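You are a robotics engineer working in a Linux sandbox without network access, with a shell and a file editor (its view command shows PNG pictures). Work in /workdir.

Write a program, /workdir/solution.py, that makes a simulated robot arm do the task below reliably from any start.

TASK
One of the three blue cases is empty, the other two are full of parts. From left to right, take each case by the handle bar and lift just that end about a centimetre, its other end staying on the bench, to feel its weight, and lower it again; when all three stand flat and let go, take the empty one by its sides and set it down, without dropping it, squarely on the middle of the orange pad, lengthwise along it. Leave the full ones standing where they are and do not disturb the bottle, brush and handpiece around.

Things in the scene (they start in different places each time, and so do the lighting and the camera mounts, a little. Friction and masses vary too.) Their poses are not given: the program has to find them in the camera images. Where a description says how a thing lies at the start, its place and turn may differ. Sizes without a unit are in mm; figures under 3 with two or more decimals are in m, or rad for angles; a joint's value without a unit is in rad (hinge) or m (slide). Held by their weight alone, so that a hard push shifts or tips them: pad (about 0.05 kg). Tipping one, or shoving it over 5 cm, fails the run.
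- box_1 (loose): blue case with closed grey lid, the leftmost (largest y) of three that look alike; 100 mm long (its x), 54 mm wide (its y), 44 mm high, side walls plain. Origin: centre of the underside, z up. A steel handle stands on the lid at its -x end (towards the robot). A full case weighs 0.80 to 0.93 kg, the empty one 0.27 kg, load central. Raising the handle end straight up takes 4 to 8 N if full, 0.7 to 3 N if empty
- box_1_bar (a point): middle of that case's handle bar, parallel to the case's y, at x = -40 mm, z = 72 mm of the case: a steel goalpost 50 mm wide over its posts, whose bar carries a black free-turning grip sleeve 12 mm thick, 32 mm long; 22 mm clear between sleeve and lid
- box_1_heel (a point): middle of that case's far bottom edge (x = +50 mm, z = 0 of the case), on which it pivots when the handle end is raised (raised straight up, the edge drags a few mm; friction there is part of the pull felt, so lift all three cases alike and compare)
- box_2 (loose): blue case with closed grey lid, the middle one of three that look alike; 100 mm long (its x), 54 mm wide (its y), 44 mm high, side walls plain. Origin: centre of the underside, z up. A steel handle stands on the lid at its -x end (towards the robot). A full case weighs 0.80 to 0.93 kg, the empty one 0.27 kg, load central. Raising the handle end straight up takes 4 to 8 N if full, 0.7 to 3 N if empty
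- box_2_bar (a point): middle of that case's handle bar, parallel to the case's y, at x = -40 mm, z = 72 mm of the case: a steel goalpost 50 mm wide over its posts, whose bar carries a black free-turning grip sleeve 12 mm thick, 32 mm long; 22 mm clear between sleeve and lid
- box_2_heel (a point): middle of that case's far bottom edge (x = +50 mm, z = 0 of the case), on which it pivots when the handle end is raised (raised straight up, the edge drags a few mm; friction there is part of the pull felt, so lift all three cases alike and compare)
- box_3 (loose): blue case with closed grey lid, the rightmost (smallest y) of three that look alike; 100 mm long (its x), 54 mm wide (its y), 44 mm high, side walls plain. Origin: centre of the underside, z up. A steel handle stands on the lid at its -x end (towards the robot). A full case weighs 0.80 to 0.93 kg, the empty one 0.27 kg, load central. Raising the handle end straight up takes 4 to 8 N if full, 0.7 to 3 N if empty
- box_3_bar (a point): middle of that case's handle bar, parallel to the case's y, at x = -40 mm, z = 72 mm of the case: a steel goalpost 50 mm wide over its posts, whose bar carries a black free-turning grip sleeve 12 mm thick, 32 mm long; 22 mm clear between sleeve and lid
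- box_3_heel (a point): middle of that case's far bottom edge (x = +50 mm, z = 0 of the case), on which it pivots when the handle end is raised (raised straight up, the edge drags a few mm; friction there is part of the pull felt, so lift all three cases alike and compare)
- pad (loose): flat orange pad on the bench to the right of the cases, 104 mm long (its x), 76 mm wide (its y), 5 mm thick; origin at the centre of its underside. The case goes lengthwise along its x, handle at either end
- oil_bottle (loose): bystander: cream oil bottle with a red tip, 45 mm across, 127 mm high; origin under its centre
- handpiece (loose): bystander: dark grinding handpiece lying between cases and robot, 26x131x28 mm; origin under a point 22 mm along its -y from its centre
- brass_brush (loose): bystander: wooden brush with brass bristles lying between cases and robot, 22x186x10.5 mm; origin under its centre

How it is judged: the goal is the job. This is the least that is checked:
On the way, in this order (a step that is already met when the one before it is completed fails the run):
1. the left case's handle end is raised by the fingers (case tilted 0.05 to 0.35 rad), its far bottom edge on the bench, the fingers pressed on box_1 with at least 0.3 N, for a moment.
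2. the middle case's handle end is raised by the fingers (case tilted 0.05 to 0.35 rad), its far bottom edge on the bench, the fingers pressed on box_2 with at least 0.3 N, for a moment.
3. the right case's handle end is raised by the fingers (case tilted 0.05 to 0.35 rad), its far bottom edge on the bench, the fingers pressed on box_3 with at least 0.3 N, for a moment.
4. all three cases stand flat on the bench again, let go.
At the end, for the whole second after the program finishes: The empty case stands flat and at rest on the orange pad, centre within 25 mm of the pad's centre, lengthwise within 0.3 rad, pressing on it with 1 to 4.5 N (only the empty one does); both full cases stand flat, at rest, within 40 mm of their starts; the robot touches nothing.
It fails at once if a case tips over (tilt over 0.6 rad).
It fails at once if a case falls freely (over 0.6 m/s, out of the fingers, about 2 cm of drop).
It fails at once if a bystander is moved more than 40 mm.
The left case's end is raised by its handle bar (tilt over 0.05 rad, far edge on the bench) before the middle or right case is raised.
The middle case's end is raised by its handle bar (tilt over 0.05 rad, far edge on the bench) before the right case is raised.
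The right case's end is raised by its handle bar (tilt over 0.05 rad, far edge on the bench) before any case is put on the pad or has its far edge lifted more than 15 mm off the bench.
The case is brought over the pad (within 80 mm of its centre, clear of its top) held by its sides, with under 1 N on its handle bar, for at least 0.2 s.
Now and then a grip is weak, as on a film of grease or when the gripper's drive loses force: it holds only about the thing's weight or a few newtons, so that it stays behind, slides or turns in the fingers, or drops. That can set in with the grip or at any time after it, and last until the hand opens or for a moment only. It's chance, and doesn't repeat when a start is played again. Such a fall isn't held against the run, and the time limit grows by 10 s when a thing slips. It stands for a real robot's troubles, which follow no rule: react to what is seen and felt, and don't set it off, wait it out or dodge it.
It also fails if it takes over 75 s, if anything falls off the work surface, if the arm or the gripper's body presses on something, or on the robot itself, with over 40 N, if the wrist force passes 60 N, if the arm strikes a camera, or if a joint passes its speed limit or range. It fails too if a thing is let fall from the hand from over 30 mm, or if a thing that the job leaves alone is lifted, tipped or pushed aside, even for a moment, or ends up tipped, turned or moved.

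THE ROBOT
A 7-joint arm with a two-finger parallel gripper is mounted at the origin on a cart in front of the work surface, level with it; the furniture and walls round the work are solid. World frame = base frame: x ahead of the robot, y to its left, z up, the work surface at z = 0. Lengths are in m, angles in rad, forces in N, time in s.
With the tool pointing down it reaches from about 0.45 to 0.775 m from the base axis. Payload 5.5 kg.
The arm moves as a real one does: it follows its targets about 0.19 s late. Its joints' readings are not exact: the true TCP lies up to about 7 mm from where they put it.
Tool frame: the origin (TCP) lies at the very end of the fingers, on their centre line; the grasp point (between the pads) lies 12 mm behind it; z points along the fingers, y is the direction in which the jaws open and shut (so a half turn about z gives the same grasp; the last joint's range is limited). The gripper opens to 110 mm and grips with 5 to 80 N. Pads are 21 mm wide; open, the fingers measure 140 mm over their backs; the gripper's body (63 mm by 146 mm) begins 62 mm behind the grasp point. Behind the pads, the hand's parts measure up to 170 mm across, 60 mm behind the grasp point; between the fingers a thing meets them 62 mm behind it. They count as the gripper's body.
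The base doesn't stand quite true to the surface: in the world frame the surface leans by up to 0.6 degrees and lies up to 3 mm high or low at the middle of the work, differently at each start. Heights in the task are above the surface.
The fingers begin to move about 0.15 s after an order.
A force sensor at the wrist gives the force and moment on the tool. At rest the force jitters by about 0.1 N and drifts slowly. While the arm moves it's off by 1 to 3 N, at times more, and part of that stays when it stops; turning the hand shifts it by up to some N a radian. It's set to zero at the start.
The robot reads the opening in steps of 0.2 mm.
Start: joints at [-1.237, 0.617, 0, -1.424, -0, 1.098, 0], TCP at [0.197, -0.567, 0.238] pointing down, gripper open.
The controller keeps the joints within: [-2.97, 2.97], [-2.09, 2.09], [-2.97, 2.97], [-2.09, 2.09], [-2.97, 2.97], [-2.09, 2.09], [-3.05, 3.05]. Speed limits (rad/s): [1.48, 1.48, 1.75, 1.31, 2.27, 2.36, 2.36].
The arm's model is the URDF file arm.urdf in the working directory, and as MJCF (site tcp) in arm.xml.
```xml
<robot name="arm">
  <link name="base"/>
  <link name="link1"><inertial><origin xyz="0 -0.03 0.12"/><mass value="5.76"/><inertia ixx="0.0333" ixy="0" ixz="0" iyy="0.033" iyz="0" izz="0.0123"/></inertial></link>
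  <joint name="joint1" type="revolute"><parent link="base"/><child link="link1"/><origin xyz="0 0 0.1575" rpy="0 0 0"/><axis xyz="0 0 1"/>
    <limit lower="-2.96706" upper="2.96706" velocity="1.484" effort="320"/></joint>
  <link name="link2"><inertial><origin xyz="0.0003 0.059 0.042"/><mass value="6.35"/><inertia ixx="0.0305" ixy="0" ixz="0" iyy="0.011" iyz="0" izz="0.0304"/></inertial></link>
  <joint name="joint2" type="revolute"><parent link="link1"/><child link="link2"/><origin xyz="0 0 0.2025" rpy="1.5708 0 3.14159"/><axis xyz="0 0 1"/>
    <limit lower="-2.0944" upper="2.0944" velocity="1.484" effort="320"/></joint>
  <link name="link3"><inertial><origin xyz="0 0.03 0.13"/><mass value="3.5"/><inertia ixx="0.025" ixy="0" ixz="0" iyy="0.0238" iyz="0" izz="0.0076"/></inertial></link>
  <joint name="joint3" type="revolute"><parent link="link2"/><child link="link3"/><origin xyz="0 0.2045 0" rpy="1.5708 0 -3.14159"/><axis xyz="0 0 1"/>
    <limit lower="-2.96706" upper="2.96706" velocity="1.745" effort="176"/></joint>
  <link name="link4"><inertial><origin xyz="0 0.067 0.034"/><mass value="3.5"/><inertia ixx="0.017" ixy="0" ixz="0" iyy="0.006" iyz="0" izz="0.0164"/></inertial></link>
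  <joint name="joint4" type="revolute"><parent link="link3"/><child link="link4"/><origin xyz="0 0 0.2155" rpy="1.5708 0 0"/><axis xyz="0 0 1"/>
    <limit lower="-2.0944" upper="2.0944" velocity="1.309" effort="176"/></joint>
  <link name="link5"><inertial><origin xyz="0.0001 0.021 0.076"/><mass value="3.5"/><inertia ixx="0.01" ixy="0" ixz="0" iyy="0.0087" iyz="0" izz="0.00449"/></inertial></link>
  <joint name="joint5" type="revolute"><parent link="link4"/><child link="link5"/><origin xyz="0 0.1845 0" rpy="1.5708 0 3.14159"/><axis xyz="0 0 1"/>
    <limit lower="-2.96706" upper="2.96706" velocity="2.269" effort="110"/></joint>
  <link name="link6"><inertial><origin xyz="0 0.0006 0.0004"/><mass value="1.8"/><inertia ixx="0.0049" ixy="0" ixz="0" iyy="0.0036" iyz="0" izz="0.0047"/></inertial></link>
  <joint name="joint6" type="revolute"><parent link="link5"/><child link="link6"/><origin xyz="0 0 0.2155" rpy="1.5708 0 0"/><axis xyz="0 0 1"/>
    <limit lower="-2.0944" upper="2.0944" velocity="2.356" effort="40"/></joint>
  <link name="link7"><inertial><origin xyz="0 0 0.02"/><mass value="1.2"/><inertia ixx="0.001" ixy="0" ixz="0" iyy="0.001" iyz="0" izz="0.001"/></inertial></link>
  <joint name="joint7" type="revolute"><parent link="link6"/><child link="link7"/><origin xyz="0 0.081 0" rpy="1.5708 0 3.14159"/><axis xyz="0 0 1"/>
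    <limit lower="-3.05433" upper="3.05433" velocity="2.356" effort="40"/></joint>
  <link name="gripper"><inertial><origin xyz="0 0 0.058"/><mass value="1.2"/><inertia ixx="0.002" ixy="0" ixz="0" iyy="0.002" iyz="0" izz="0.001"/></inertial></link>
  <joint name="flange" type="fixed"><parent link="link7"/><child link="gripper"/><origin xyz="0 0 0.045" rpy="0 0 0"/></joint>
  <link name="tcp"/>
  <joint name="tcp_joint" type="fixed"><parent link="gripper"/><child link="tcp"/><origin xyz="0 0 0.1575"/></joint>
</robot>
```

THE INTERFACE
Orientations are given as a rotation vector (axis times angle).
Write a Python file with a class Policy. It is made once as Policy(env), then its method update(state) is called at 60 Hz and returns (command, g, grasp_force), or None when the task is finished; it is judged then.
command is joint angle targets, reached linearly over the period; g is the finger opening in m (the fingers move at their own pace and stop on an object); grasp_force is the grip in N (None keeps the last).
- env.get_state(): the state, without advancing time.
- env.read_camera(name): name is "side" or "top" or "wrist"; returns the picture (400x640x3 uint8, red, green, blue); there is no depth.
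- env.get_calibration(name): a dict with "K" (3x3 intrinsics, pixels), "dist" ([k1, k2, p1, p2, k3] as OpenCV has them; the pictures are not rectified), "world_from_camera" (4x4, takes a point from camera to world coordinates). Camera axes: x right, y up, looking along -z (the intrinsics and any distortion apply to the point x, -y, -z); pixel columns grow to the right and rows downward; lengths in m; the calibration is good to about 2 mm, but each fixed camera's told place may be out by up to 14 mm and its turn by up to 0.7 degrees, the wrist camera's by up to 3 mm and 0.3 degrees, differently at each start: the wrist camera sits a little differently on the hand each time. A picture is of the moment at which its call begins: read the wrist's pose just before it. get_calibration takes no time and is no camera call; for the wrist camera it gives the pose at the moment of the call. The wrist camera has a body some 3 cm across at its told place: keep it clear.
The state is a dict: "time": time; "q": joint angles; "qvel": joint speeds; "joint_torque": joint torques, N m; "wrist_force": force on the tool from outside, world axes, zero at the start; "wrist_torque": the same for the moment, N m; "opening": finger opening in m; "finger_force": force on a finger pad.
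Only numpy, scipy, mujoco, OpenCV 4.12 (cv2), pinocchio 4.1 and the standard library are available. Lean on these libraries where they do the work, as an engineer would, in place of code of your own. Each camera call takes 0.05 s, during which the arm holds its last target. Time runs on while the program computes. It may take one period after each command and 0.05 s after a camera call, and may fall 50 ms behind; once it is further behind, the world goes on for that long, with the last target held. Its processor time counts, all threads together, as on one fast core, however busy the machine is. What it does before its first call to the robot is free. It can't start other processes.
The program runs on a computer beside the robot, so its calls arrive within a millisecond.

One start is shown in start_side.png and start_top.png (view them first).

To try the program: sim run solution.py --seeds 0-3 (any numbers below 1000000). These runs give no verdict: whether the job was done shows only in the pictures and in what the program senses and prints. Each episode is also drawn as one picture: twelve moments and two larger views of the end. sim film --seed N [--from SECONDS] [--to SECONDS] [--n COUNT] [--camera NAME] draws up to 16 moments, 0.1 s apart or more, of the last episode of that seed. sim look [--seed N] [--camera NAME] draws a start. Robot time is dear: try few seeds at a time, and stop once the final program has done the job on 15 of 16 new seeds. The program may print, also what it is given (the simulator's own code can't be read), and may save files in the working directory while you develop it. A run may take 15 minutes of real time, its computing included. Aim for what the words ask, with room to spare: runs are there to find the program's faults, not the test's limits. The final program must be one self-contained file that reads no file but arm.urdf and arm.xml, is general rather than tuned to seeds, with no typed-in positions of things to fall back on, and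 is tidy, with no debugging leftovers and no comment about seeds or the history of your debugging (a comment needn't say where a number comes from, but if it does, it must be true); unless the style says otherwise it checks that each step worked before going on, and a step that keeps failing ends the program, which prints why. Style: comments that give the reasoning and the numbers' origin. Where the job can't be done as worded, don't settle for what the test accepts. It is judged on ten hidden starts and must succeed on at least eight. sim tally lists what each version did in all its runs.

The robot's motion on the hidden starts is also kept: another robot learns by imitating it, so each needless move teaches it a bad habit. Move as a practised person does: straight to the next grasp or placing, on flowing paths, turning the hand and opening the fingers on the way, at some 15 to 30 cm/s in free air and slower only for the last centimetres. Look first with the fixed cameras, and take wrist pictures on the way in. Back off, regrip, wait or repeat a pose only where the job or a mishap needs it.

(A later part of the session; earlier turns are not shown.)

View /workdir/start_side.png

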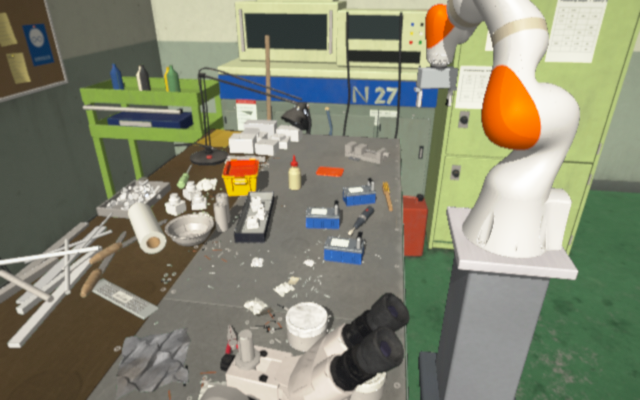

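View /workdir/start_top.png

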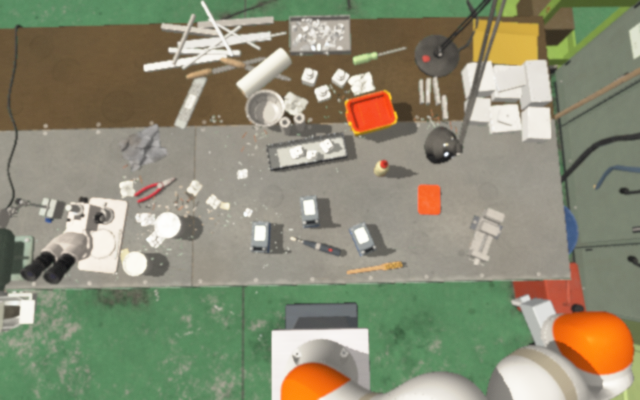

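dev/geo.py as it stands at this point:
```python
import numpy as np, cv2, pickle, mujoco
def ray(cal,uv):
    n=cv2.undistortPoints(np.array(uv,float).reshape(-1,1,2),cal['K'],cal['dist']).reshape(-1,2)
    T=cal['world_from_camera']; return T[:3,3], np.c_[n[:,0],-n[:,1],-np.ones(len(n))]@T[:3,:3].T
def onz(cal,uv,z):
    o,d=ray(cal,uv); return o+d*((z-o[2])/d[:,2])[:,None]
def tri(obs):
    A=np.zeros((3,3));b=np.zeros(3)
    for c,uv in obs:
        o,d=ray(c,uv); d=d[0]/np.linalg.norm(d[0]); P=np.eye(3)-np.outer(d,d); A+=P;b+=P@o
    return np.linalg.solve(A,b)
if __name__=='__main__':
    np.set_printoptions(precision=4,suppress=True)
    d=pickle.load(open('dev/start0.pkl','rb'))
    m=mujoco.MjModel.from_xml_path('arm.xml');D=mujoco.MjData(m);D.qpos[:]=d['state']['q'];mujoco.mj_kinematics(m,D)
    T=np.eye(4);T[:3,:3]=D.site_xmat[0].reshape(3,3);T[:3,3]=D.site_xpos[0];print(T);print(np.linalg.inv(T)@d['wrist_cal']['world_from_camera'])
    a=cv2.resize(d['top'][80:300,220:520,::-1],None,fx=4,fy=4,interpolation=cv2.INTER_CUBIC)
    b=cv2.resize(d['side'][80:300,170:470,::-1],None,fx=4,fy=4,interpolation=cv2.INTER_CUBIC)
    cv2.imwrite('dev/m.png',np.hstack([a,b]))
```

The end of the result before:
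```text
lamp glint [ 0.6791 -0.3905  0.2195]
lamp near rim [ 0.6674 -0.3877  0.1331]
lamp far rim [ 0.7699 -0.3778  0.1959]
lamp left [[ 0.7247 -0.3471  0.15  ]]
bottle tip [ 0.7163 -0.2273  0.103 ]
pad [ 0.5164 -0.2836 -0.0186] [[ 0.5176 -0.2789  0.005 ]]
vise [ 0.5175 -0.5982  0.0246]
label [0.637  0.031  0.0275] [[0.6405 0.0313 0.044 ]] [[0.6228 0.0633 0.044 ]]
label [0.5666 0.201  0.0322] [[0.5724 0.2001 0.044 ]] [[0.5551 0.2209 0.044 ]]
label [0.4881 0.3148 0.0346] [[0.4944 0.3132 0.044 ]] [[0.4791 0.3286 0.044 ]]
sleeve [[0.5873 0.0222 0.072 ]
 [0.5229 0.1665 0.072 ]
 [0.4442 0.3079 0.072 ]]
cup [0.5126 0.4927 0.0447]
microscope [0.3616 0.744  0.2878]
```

```bash
cd /workdir; mkdir -p dev/looks; time (for s in $(seq 100 159); do for c in top side; do p=$(sim look --seed $s --camera $c | awk '{print $2}'); mv $p dev/looks/${c}_$s.png; done; done); sim tally
cat > dev/t2.py <<'E'
import sys; sys.path.insert(0,'dev')
from geo import *
np.set_printoptions(precision=3,suppress=True)
d=pickle.load(open('dev/start0.pkl','rb'))
ims=[cv2.imread(f'dev/looks/top_{s}.png') for s in range(100,160)]
med=np.median(ims,0).astype(np.uint8)
out=med.copy()
for s,i in zip(range(100,160),ims):
    h=cv2.cvtColor(i,cv2.COLOR_BGR2HSV); m=((h[...,0]<14)&(h[...,1]>170)&(h[...,2]>150)).astype(np.uint8)
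    for c in cv2.findContours(m,cv2.RETR_EXTERNAL,cv2.CHAIN_APPROX_NONE)[0]:
        if 400<cv2.contourArea(c)<900:
            r=cv2.minAreaRect(c); print(s,onz(d['top_cal'],[r[0]],0)[0,:2],end='; '); cv2.drawContours(out,[c],0,(0,0,255),1)
cv2.imwrite('dev/m.png',np.hstack([cv2.resize(x[90:310,160:510],None,fx=2.5,fy=2.5) for x in (out,np.max(ims,0))]))
E
python3 dev/t2.py
```

View /workdir/dev/m.png

```text
version 1, dev/probe.py: 1 runs, on seeds 0; peak wrist force 0 N, highest fall 0 mm, largest shift of a thing to be left alone 0 mm
The program as it stands hasn't run.
100 [ 0.473 -0.241]; 101 [ 0.594 -0.225]; 102 [ 0.52  -0.423]; 103 [ 0.594 -0.345]; 104 [ 0.516 -0.363]; 105 [ 0.529 -0.369]; 106 [ 0.444 -0.339]; 107 [ 0.553 -0.256]; 108 [ 0.512 -0.375]; 109 [-0.008  0.044]; 109 [ 0.546 -0.37 ]; 110 [ 0.449 -0.212]; 111 [ 0.645 -0.309]; 112 [ 0.577 -0.348]; 113 [ 0.512 -0.416]; 114 [ 0.5   -0.414]; 115 [ 0.609 -0.237]; 116 [ 0.592 -0.285]; 117 [-0.003  0.08 ]; 117 [ 0.551 -0.277]; 118 [-0.001  0.081]; 118 [ 0.516 -0.22 ]; 119 [ 0.59  -0.277]; 120 [ 0.497 -0.347]; 121 [ 0.559 -0.251]; 122 [ 0.429 -0.24 ]; 123 [0.03  0.057]; 123 [ 0.506 -0.392]; 124 [ 0.573 -0.334]; 125 [ 0.55  -0.258]; 126 [ 0.635 -0.298]; 127 [ 0.534 -0.35 ]; 128 [ 0.584 -0.324]; 129 [ 0.501 -0.404]; 130 [ 0.497 -0.286]; 131 [ 0.52  -0.243]; 132 [ 0.481 -0.264]; 133 [ 0.493 -0.353]; 134 [-0.014  0.043]; 134 [ 0.453 -0.299]; 135 [ 0.52  -0.257]; 136 [ 0.59 -0.2 ]; 137 [ 0.547 -0.397]; 138 [ 0.425 -0.308]; 139 [-0.012  0.078]; 139 [ 0.382 -0.16 ]; 140 [ 0.59  -0.394]; 141 [ 0.549 -0.148]; 142 [ 0.44  -0.322]; 143 [ 0.506 -0.343]; 144 [ 0.585 -0.271]; 145 [ 0.503 -0.339]; 146 [ 0.537 -0.347]; 147 [ 0.615 -0.26 ]; 148 [ 0.443 -0.331]; 149 [ 0.463 -0.242]; 150 [ 0.455 -0.256]; 151 [ 0.599 -0.373]; 152 [ 0.493 -0.239]; 153 [-0.011  0.084]; 153 [ 0.574 -0.275]; 154 [ 0.578 -0.287]; 155 [-0.008  0.097]; 155 [ 0.599 -0.346]; 156 [ 0.409 -0.337]; 157 [ 0.425 -0.325]; 158 [ 0.604 -0.172]; 159 [ 0.585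 -0.259]; 

real	2m17.866s
user	0m2.834s
sys	0m0.521s
```

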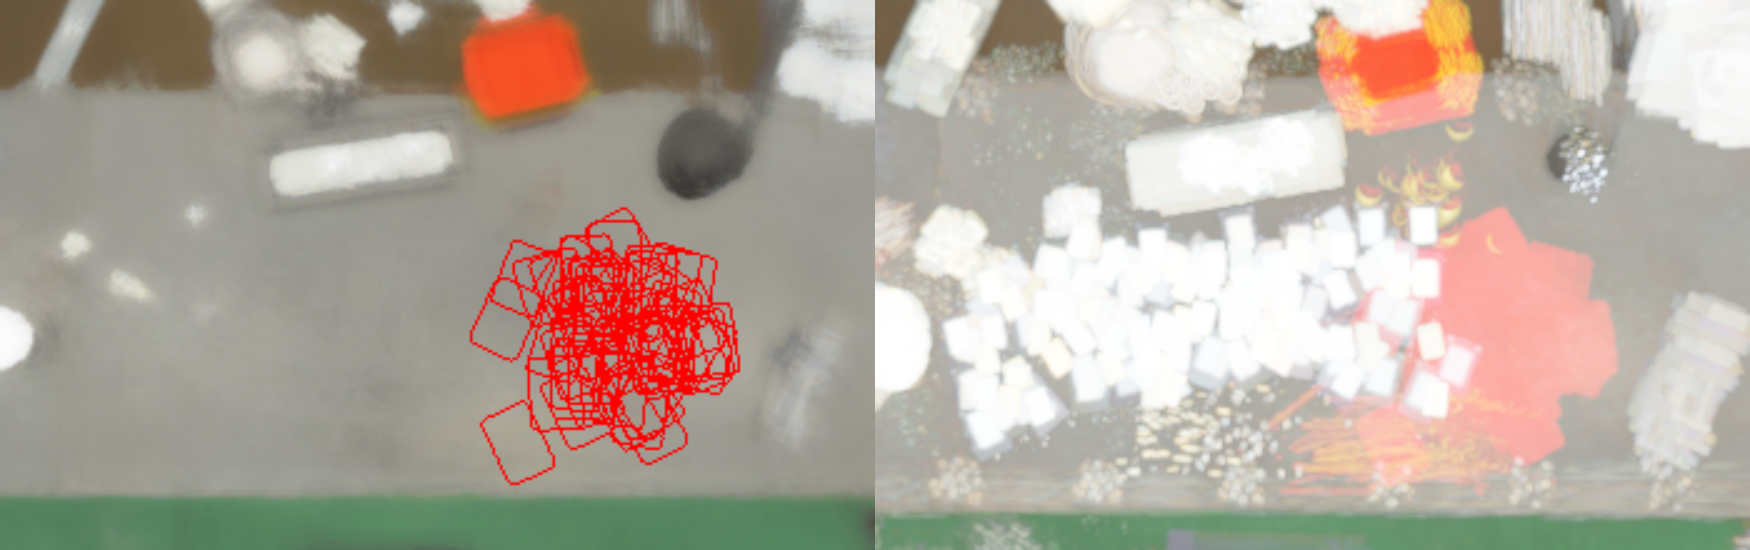

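```bash
cd /workdir; cat > dev/probe2.py <<'E'
import numpy as np, cv2, pickle, mujoco
from scipy.spatial.transform import Rotation as Ro
m=mujoco.MjModel.from_xml_path('arm.xml');D=mujoco.MjData(m)
def fk(q):
    D.qpos[:]=q;mujoco.mj_kinematics(m,D);mujoco.mj_comPos(m,D)
    return D.site_xpos[0].copy(),D.site_xmat[0].reshape(3,3).copy()
def down(a):
    c,s=np.cos(a),np.sin(a); return np.array([[-c,-s,0],[-s,c,0],[0,0,-1.]])
def ik(q,x):
    q=q.copy();J=np.zeros((6,7));f=[0,1,3,4,5,6]
    for _ in range(3):
        p,R=fk(q);mujoco.mj_jacSite(m,D,J[:3],J[3:],0)
        q[f]+=np.linalg.solve(J[:,f],np.r_[x[:3]-p,Ro.from_matrix(down(x[3])@R.T).as_rotvec()])
    return q
class Policy:
    def __init__(s,env):
        s.env=env;st=env.get_state();s.q=st['q'].copy();s.x=np.r_[fk(s.q)[0],s.q[0]];s.g=.11;s.log=[];s.pics=[];s.gen=s.run()
    def pic(s):
        st=s.env.get_state();c=s.env.get_calibration('wrist');s.pics.append((st,c,s.env.read_camera('wrist')))
    def go(s,x,T,pics=()):
        cy=lambda x:np.array([np.hypot(x[0],x[1]),np.arctan2(x[1],x[0]),x[2],x[3]])
        a,b=cy(s.x),cy(x);n=int(T*60)
        for i in range(1,n+1):
            u=i/n;c=a+(b-a)*(10*u**3-15*u**4+6*u**5);s.x=np.array([c[0]*np.cos(c[1]),c[0]*np.sin(c[1]),c[2],c[3]])
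            if i in [int(p*n) for p in pics]: s.pic()
            yield
    def wait(s,T):
        for _ in range(int(T*60)): yield
    def run(s):
        h=-np.pi/2
        yield from s.go([.437,.313,.16,h+.05],4,[.3,.4,.5,.6,.75])
        yield from s.wait(.5);s.pic();s.g=.05
        yield from s.go([.437,.313,.105,h+.05],.8);yield from s.wait(.5);s.pic()
        yield from s.go([.515,.175,.12,h+.55],1.2);yield from s.wait(.5);s.pic()
        yield from s.go([.58,.035,.12,h+.12],1.2);yield from s.wait(.5);s.pic();s.g=.08
        yield from s.go([.62,.04,.12,.12],1.3);yield from s.wait(.5);s.pic()
        yield from s.go([.55,-.33,.28,-.3],2);yield from s.wait(.5);s.pic()
        pickle.dump((s.log,s.pics),open('dev/p2.pkl','wb'))
    def update(s,st):
        try: next(s.gen)
        except StopIteration: return None
        s.q=ik(s.q,s.x);s.log.append((st,s.q,s.x,s.g));return s.q,s.g,20
E
sim run dev/probe2.py --seeds 0
python3 -c "
import pickle,cv2,numpy as np
l,p=pickle.load(open('dev/p2.pkl','rb'))
c=[x[2][...,::-1] for x in p];c+=[c[0]*0]*(12-len(c))
cv2.imwrite('dev/m.png',np.vstack([np.hstack(c[i:i+3]) for i in range(0,12,3)]))"
```

View /workdir/dev/m.png

```text
seed 0: ran (15.35 s)
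  peaks (forces smoothed over 0.04 s; joint_speed as a share of its limit): {'wrist_N': 4.08, 'joint_speed': 0.91}
seed 0 drawn, picture: /workdir/pics/film_2_0.png
1 run
```

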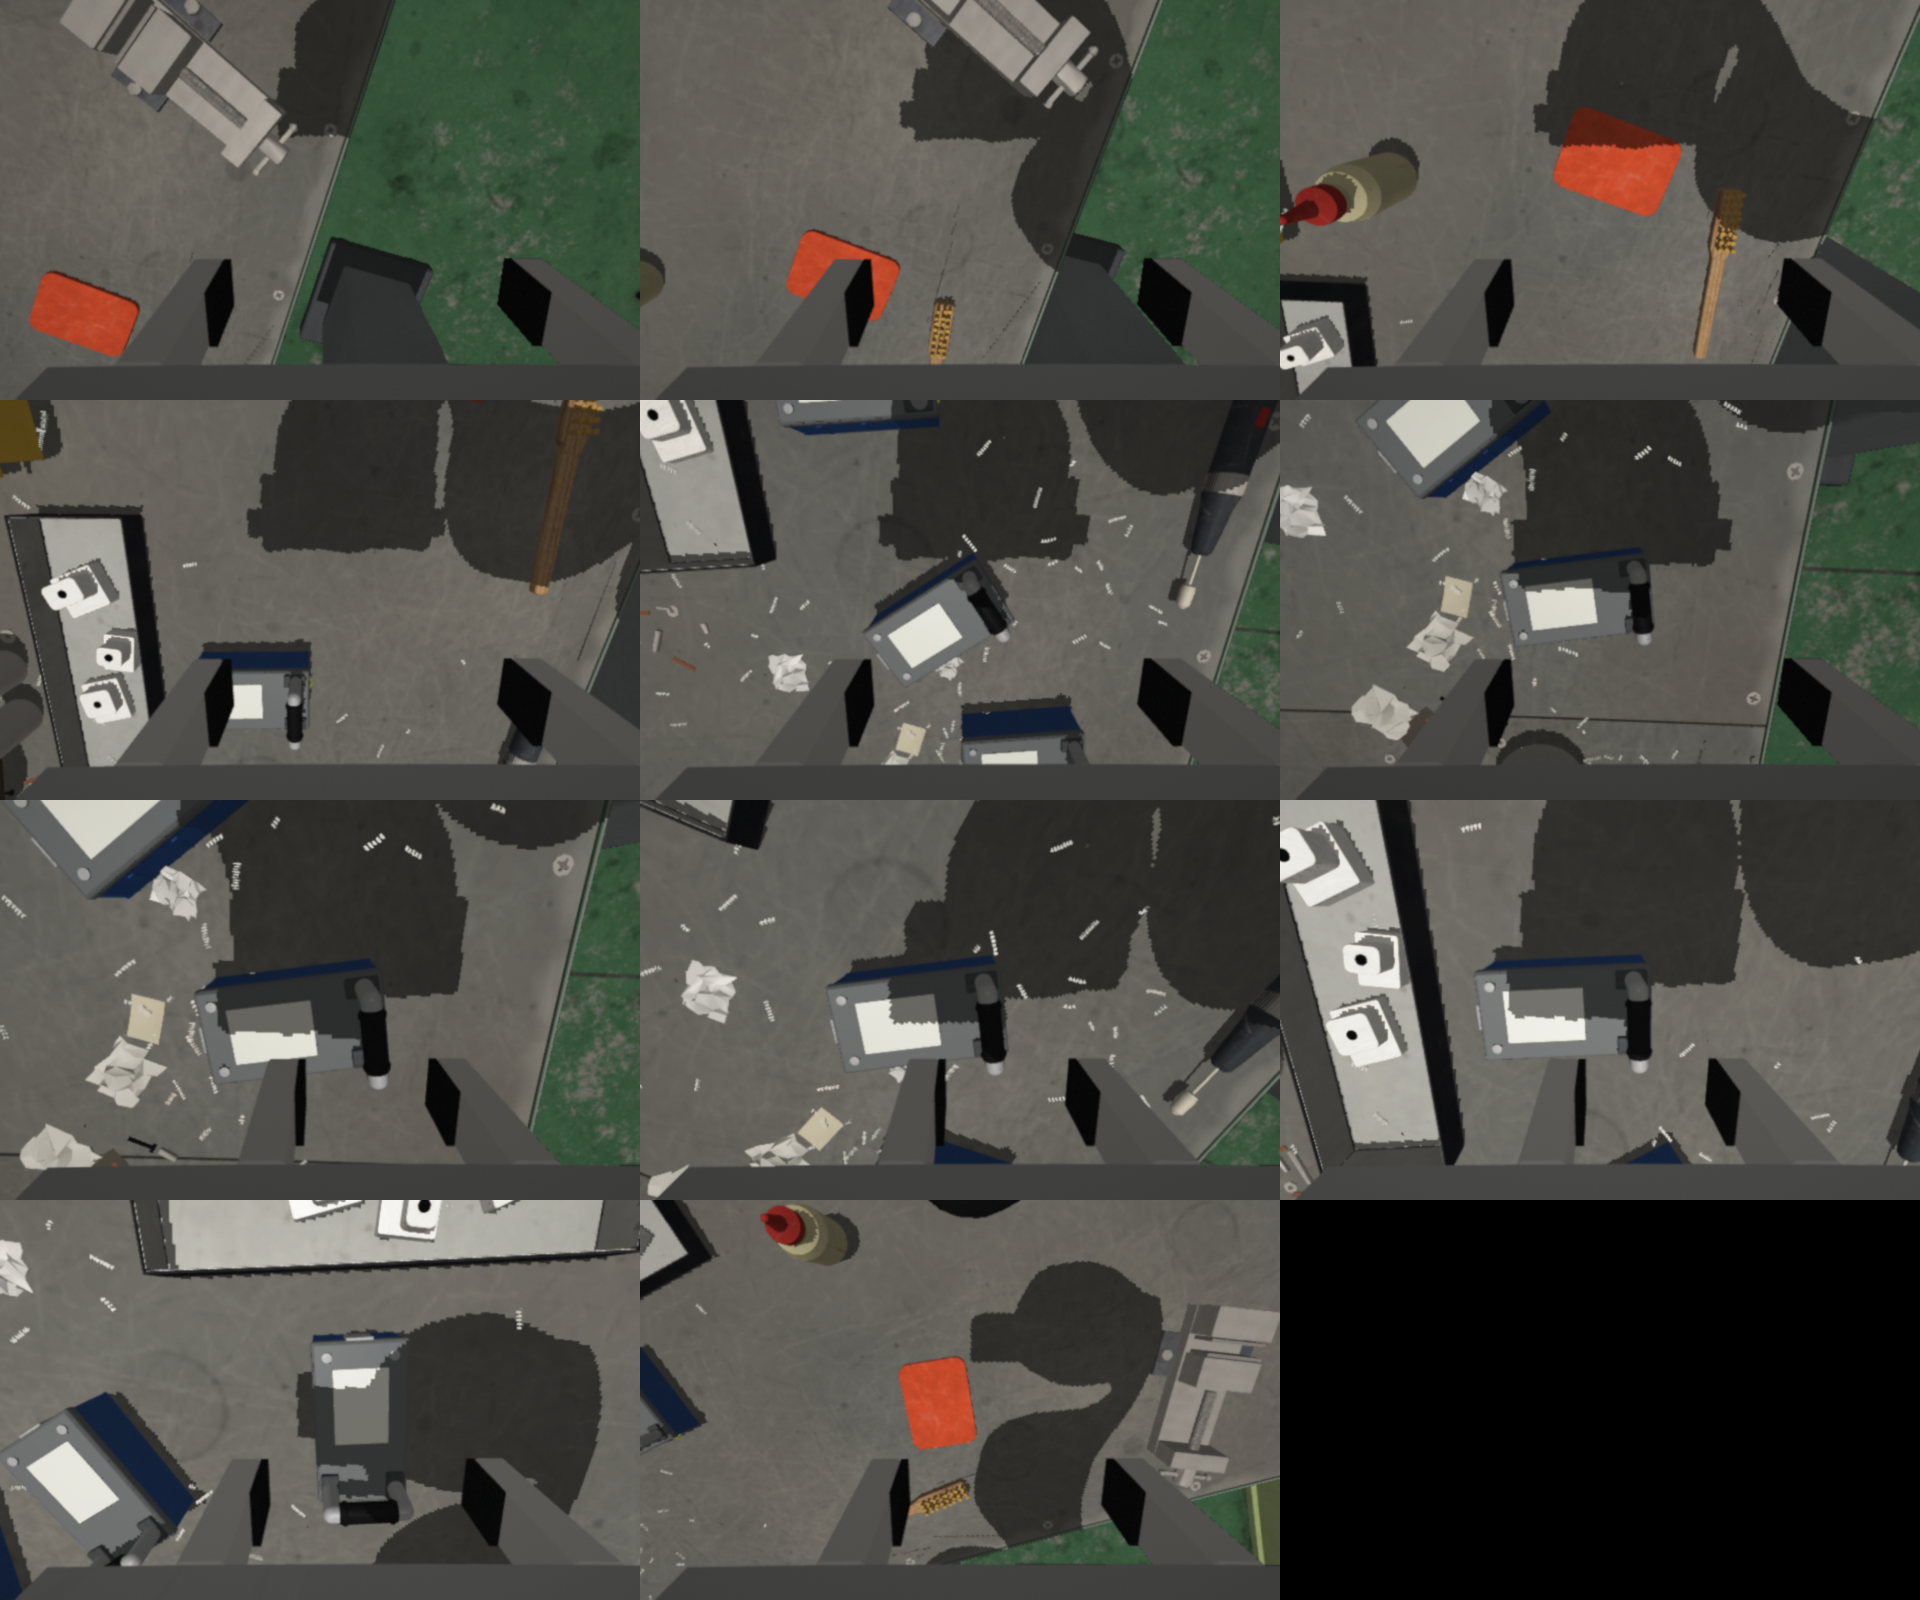

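```bash
cd /workdir; cat > dev/plot.py <<'E'
import numpy as np, cv2
def plot(panels,path='dev/m.png',W=1700,H=260):
    out=[]
    cols=[(0,0,220),(0,150,0),(220,0,0),(0,0,0),(200,0,200),(0,160,200),(150,150,0)]
    for name,t,Y in panels:
        t=np.asarray(t);Y=np.asarray(Y,float).reshape(len(t),-1);im=np.full((H,W,3),255,np.uint8);lo,hi=Y.min(),Y.max()+1e-9
        X=60+(t-t[0])/(t[-1]-t[0])*(W-70);f=lambda y:H-20-(y-lo)/(hi-lo)*(H-35)
        for v in np.linspace(lo,hi,7): cv2.line(im,(60,int(f(v))),(W,int(f(v))),(225,)*3);cv2.putText(im,f'{v:.3g}',(0,int(f(v))+4),0,.42,(0,0,0))
        for v in np.arange(np.ceil(t[0]),t[-1]): x=int(np.interp(v,t,X));cv2.line(im,(x,0),(x,H),(225,)*3);cv2.putText(im,f'{v:.0f}',(x,H-4),0,.42,(0,0,0))
        for k in range(Y.shape[1]): cv2.polylines(im,[np.int32(np.c_[X,f(Y[:,k])]*16)],False,cols[k],1,cv2.LINE_AA,4)
        cv2.putText(im,name,(70,14),0,.5,(0,0,0));out.append(im)
    cv2.imwrite(path,np.vstack(out))
E
cat > dev/t3.py <<'E'
import sys; sys.path.insert(0,'dev')
from probe2 import *; from plot import plot
np.set_printoptions(precision=4,suppress=True)
l,p=pickle.load(open('dev/p2.pkl','rb'))
for st,c,i in p[::3]:
    T=np.eye(4);T[:3,3],T[:3,:3]=fk(st['q']);print((np.linalg.inv(T)@c['world_from_camera'])[:3].ravel())
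t=[x[0]['time'] for x in l];G=lambda k:np.array([x[0][k] for x in l])
P=np.array([fk(q)[0] for q in G('q')]);X=np.array([x[2][:3] for x in l])
plot([('F',t,G('wrist_force')),('M',t,G('wrist_torque')),('qvel',t,G('qvel')),('z',t,np.c_[P[:,2],X[:,2]]),('err',t,np.clip(P-X,-.003,.003)),('open',t,np.c_[G('opening'),[x[3] for x in l]])],'dev/p.png')
cr=[cv2.resize(cv2.LUT(p[k][2][y:y+170,x:x+240,::-1].copy(),np.uint8(255*(np.arange(256)/255)**.6)),None,fx=4,fy=4,interpolation=cv2.INTER_CUBIC) for k,x,y in [(5,190,110),(6,175,140),(8,170,130),(9,240,115)]]
cv2.imwrite('dev/m.png',np.vstack([np.hstack(cr[:2]),np.hstack(cr[2:])]))
E
python3 dev/t3.py
```

View /workdir/dev/m.png

View /workdir/dev/p.png

```text
[ 0.0001 -0.9594 -0.282  -0.0728 -1.      0.0001 -0.0007  0.0185  0.0007
  0.282  -0.9594 -0.1367]
[ 0.0001 -0.9594 -0.282  -0.0728 -1.      0.0001 -0.0007  0.0185  0.0007
  0.282  -0.9594 -0.1367]
[ 0.0001 -0.9594 -0.282  -0.0728 -1.      0.0001 -0.0007  0.0185  0.0007
  0.282  -0.9594 -0.1367]
[ 0.0001 -0.9594 -0.282  -0.0728 -1.      0.0001 -0.0007  0.0185  0.0007
  0.282  -0.9594 -0.1367]
```

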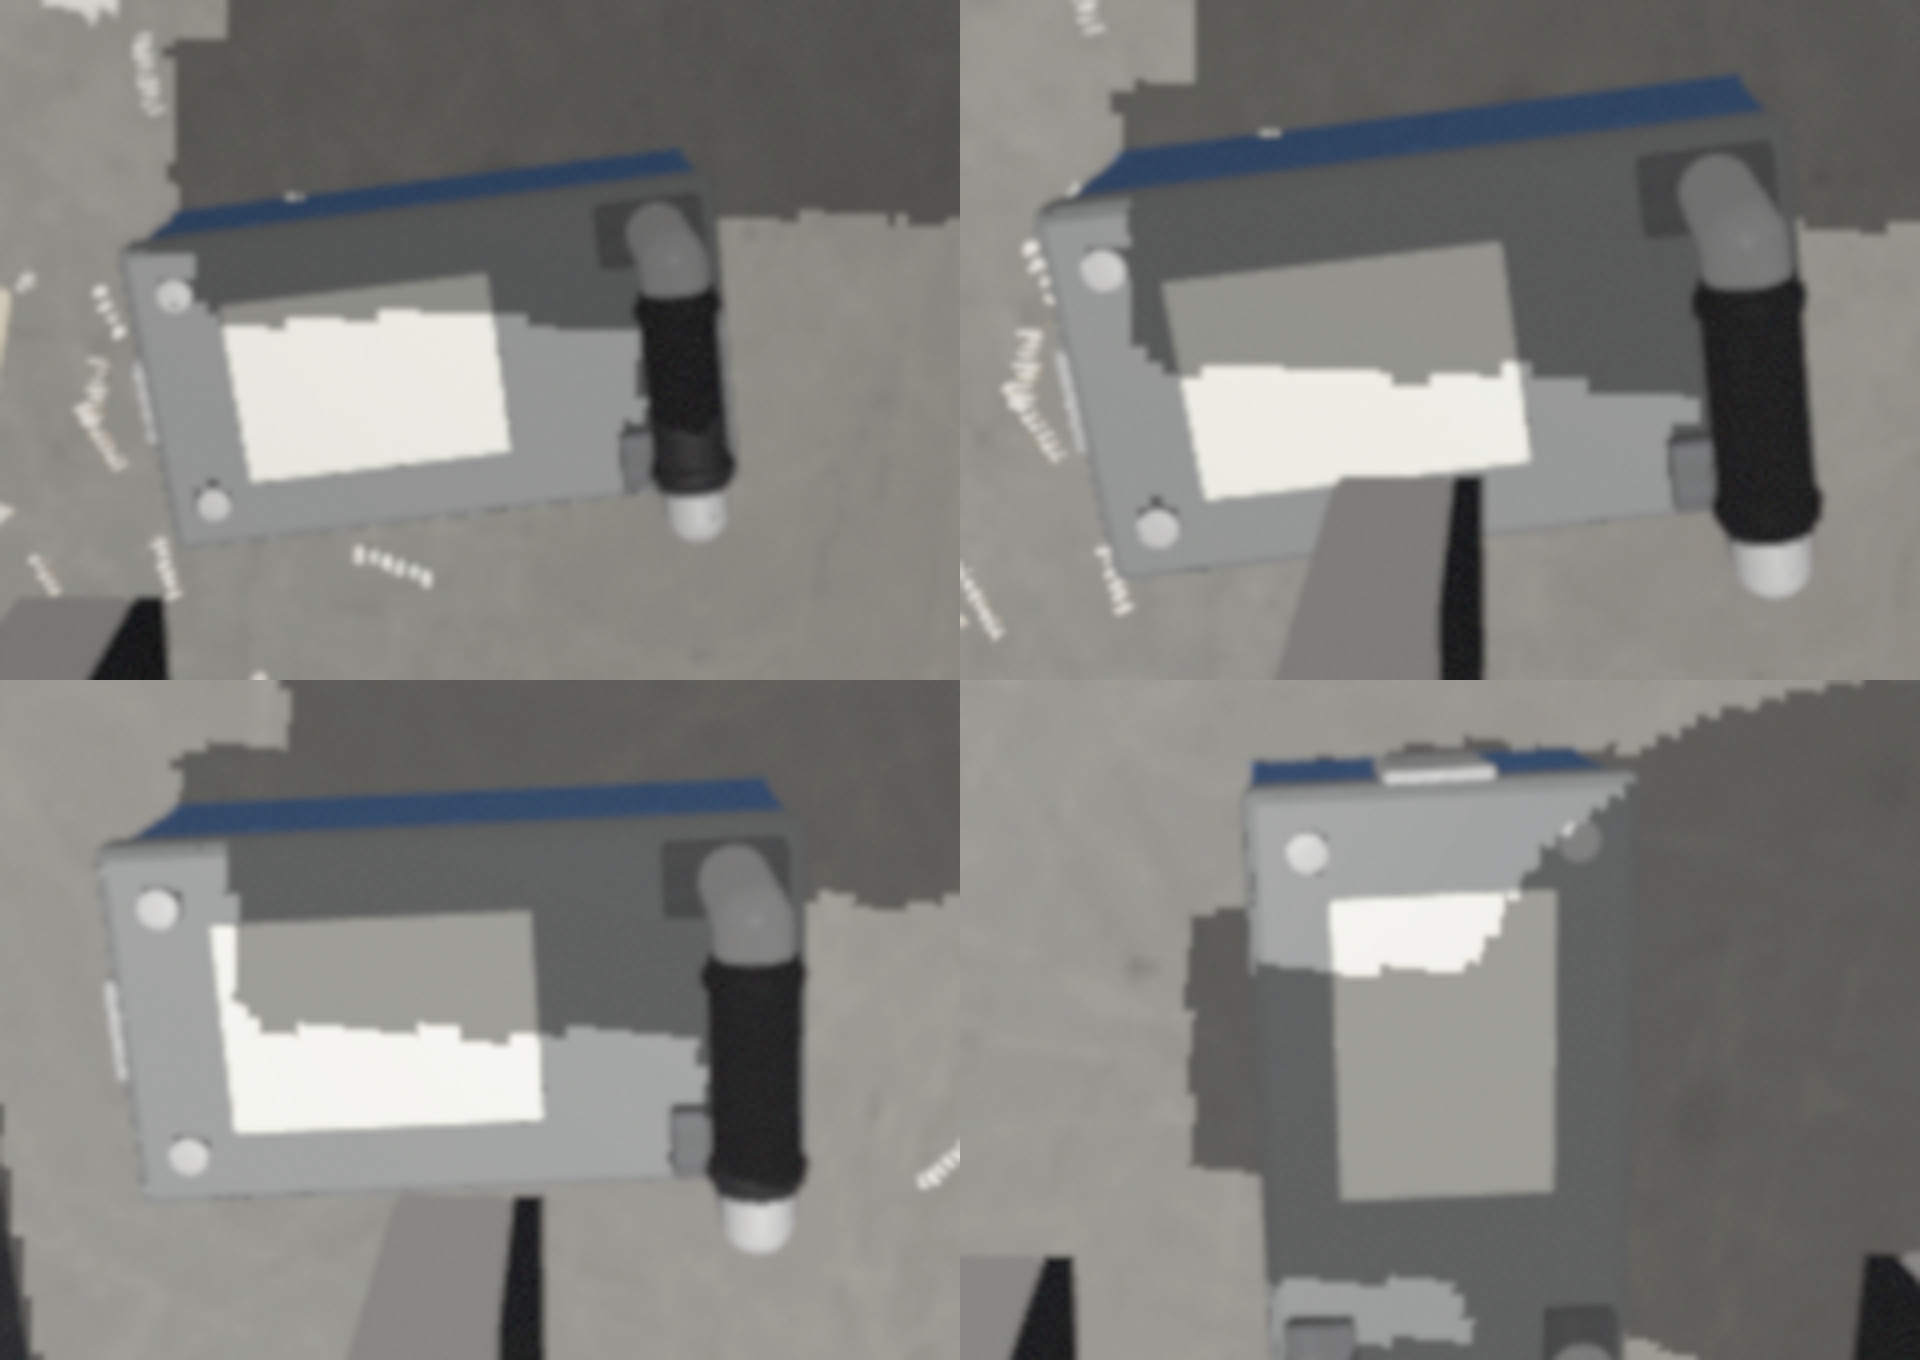

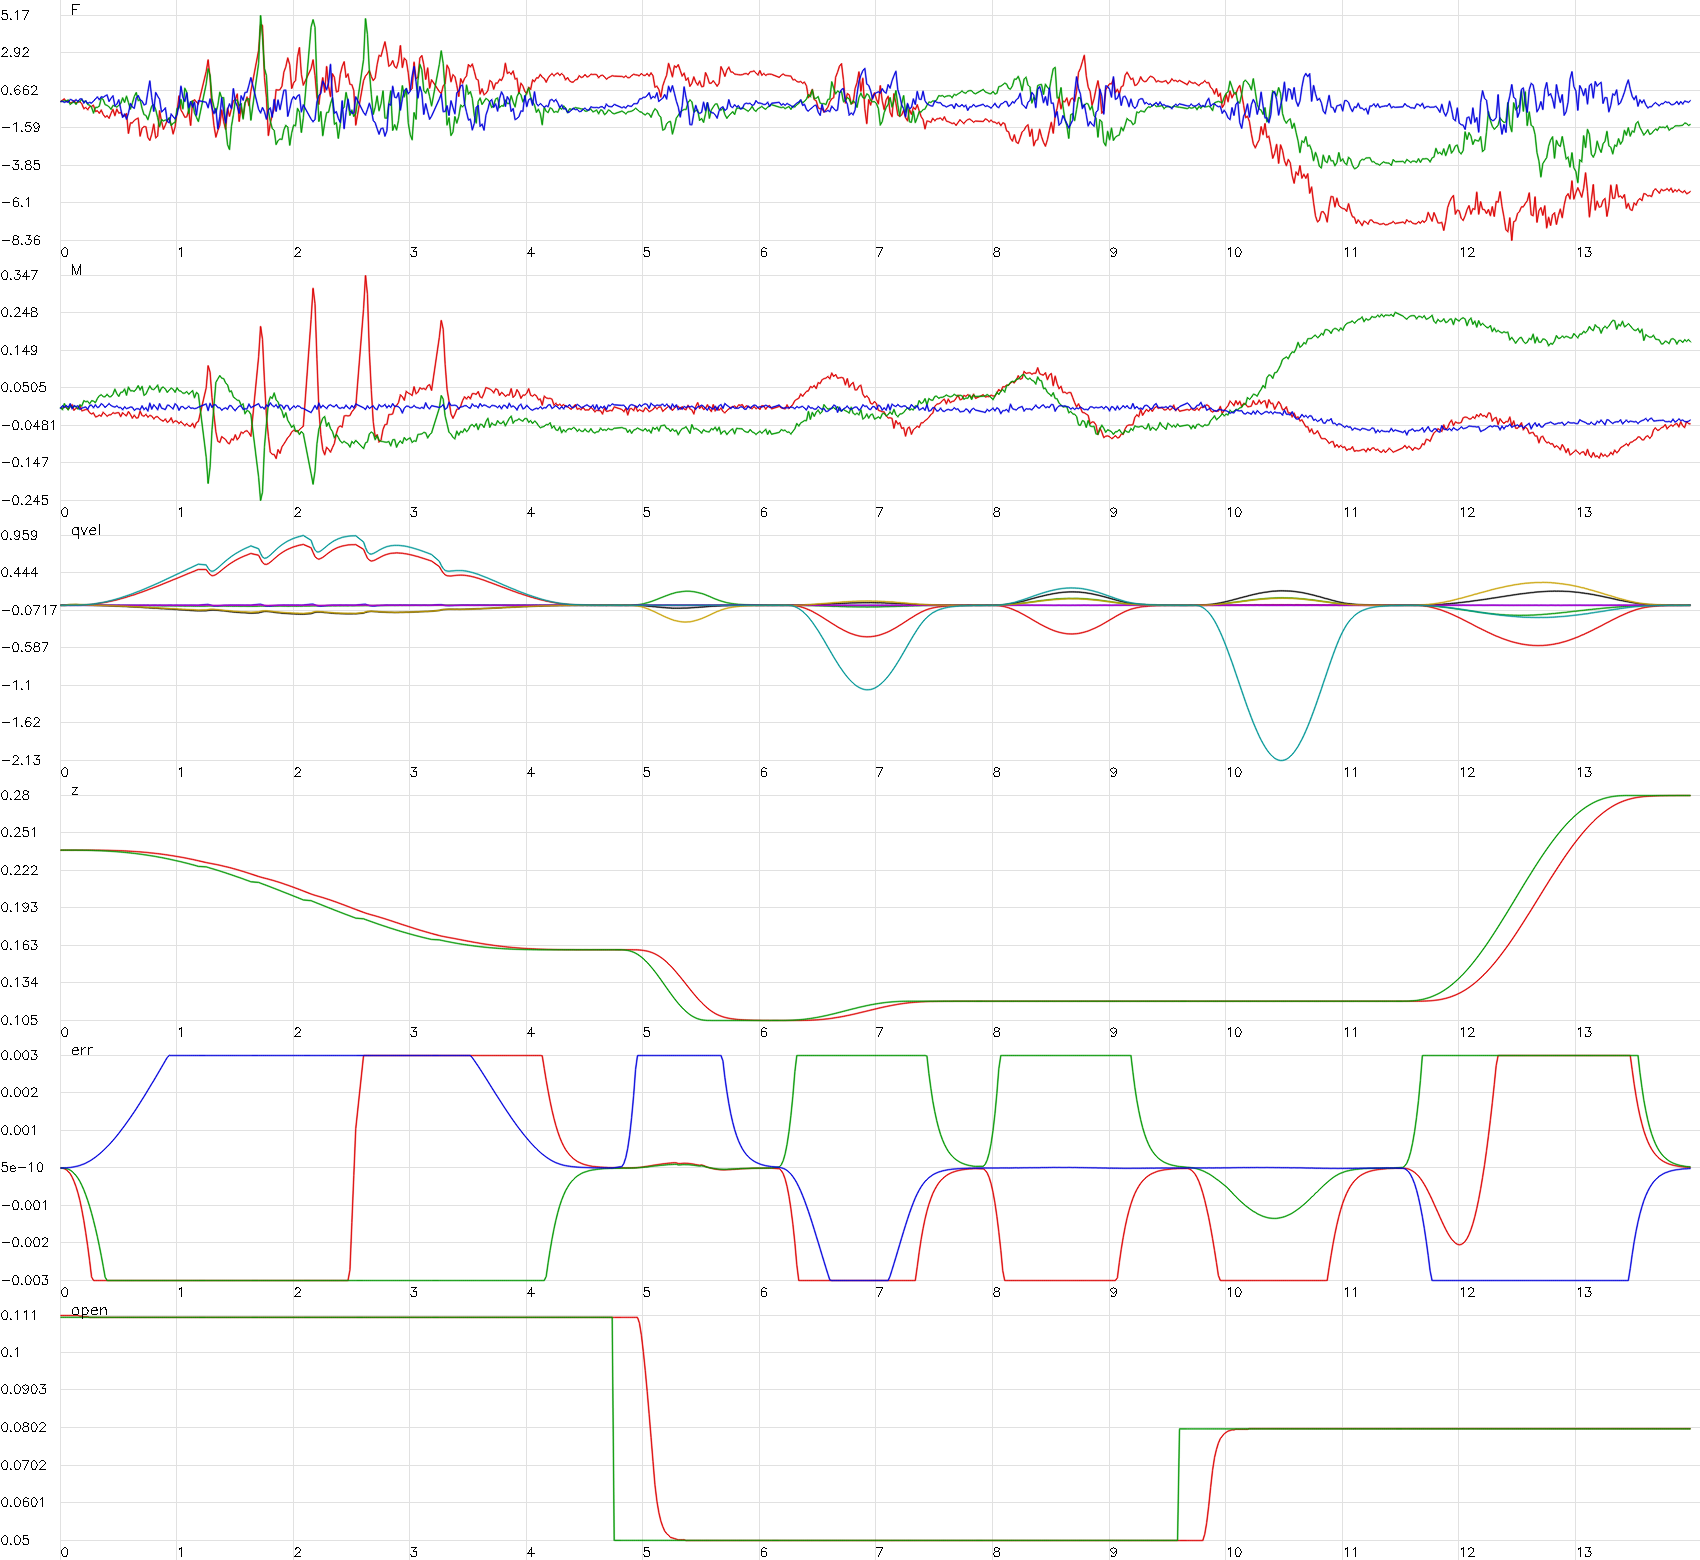

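```bash
cd /workdir; cat > dev/t4.py <<'E'
import sys; sys.path.insert(0,'dev')
from probe2 import *; from geo import *
from scipy.optimize import least_squares
np.set_printoptions(precision=4,suppress=True)
l,p=pickle.load(open('dev/p2.pkl','rb'))
def proj(c,P):
    T=c['world_from_camera'];X=(np.atleast_2d(P)-T[:3,3])@T[:3,:3]*[1,-1,-1]
    return cv2.projectPoints(X,np.zeros(3),np.zeros(3),c['K'],c['dist'])[0].reshape(-1,2)
a=lambda x,y:(170+x/4-.375,130+(y-680)/4-.375); b=lambda x,y:(240+(x-960)/4-.375,115+(y-680)/4-.375)
A=[a(210,926),a(531,910),a(544,1118),a(234,1133),a(157,909),a(188,1156)]
B=[b(1556,889),b(1554,1191),b(1339,1200),b(1329,901),b(1580,842),b(1306,853)]
Q=np.array([tri([(p[8][1],u),(p[9][1],v)]) for u,v in zip(A,B)]);print(Q)
for k,U in((8,A),(9,B)):
    Q=onz(p[k][1],U[:4],.044);print(Q.mean(0),np.linalg.norm(Q-np.roll(Q,1,0),axis=1))
print('lid',onz(p[8][1],[a(97,850),a(143,1198)],.042),onz(p[9][1],[b(1243,790),b(1634,775)],.042))
print('bottom',onz(p[8][1],[a(178,804),a(765,778)],0))
print('sleeve',onz(p[8][1],[a(756,1070)],.072),onz(p[9][1],[(368.5,312.5)],.072))
out=[]
for k in (4,6,9):
    st,c,i=p[k];P,R=fk(st['q']);w=st['opening']/2;print(w)
    im=cv2.resize(cv2.LUT(i[240:380,130:610,::-1].copy(),np.uint8(255*(np.arange(256)/255)**.6)),None,fx=4,fy=4,interpolation=cv2.INTER_CUBIC)
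    for s in(-1,1):
        for u in proj(c,P+np.array([[x,s*(w+dy),z] for x in(-.0105,.0105) for z in(0,-.024) for dy in (0,.015)])@R.T):
            cv2.circle(im,tuple(np.int32((u-[130,240]+.375)*4)),3,(0,0,255),-1)
    out.append(im)
cv2.imwrite('dev/m.png',np.vstack(out))
E
python3 dev/t4.py
```

View /workdir/dev/m.png

```text
[[0.656  0.0241 0.0525]
 [0.6108 0.0164 0.0518]
 [0.6055 0.048  0.0516]
 [0.6508 0.0553 0.053 ]
 [0.6631 0.0222 0.0538]
 [0.6572 0.0594 0.0538]]
[0.6317 0.0389 0.044 ] [0.0331 0.0478 0.0331 0.0481]
[0.6285 0.0347 0.044 ] [0.0331 0.0474 0.0333 0.0472]
lid [[0.6754 0.0176 0.042 ]
 [0.6668 0.073  0.042 ]] [[0.6633 0.0692 0.042 ]
 [0.6721 0.0135 0.042 ]]
bottom [[0.675  0.0179 0.    ]
 [0.5737 0.0011 0.    ]]
sleeve [[0.5783 0.0296 0.072 ]] [[0.575  0.0251 0.072 ]]
0.054995
0.024990000000000002
0.040035
```

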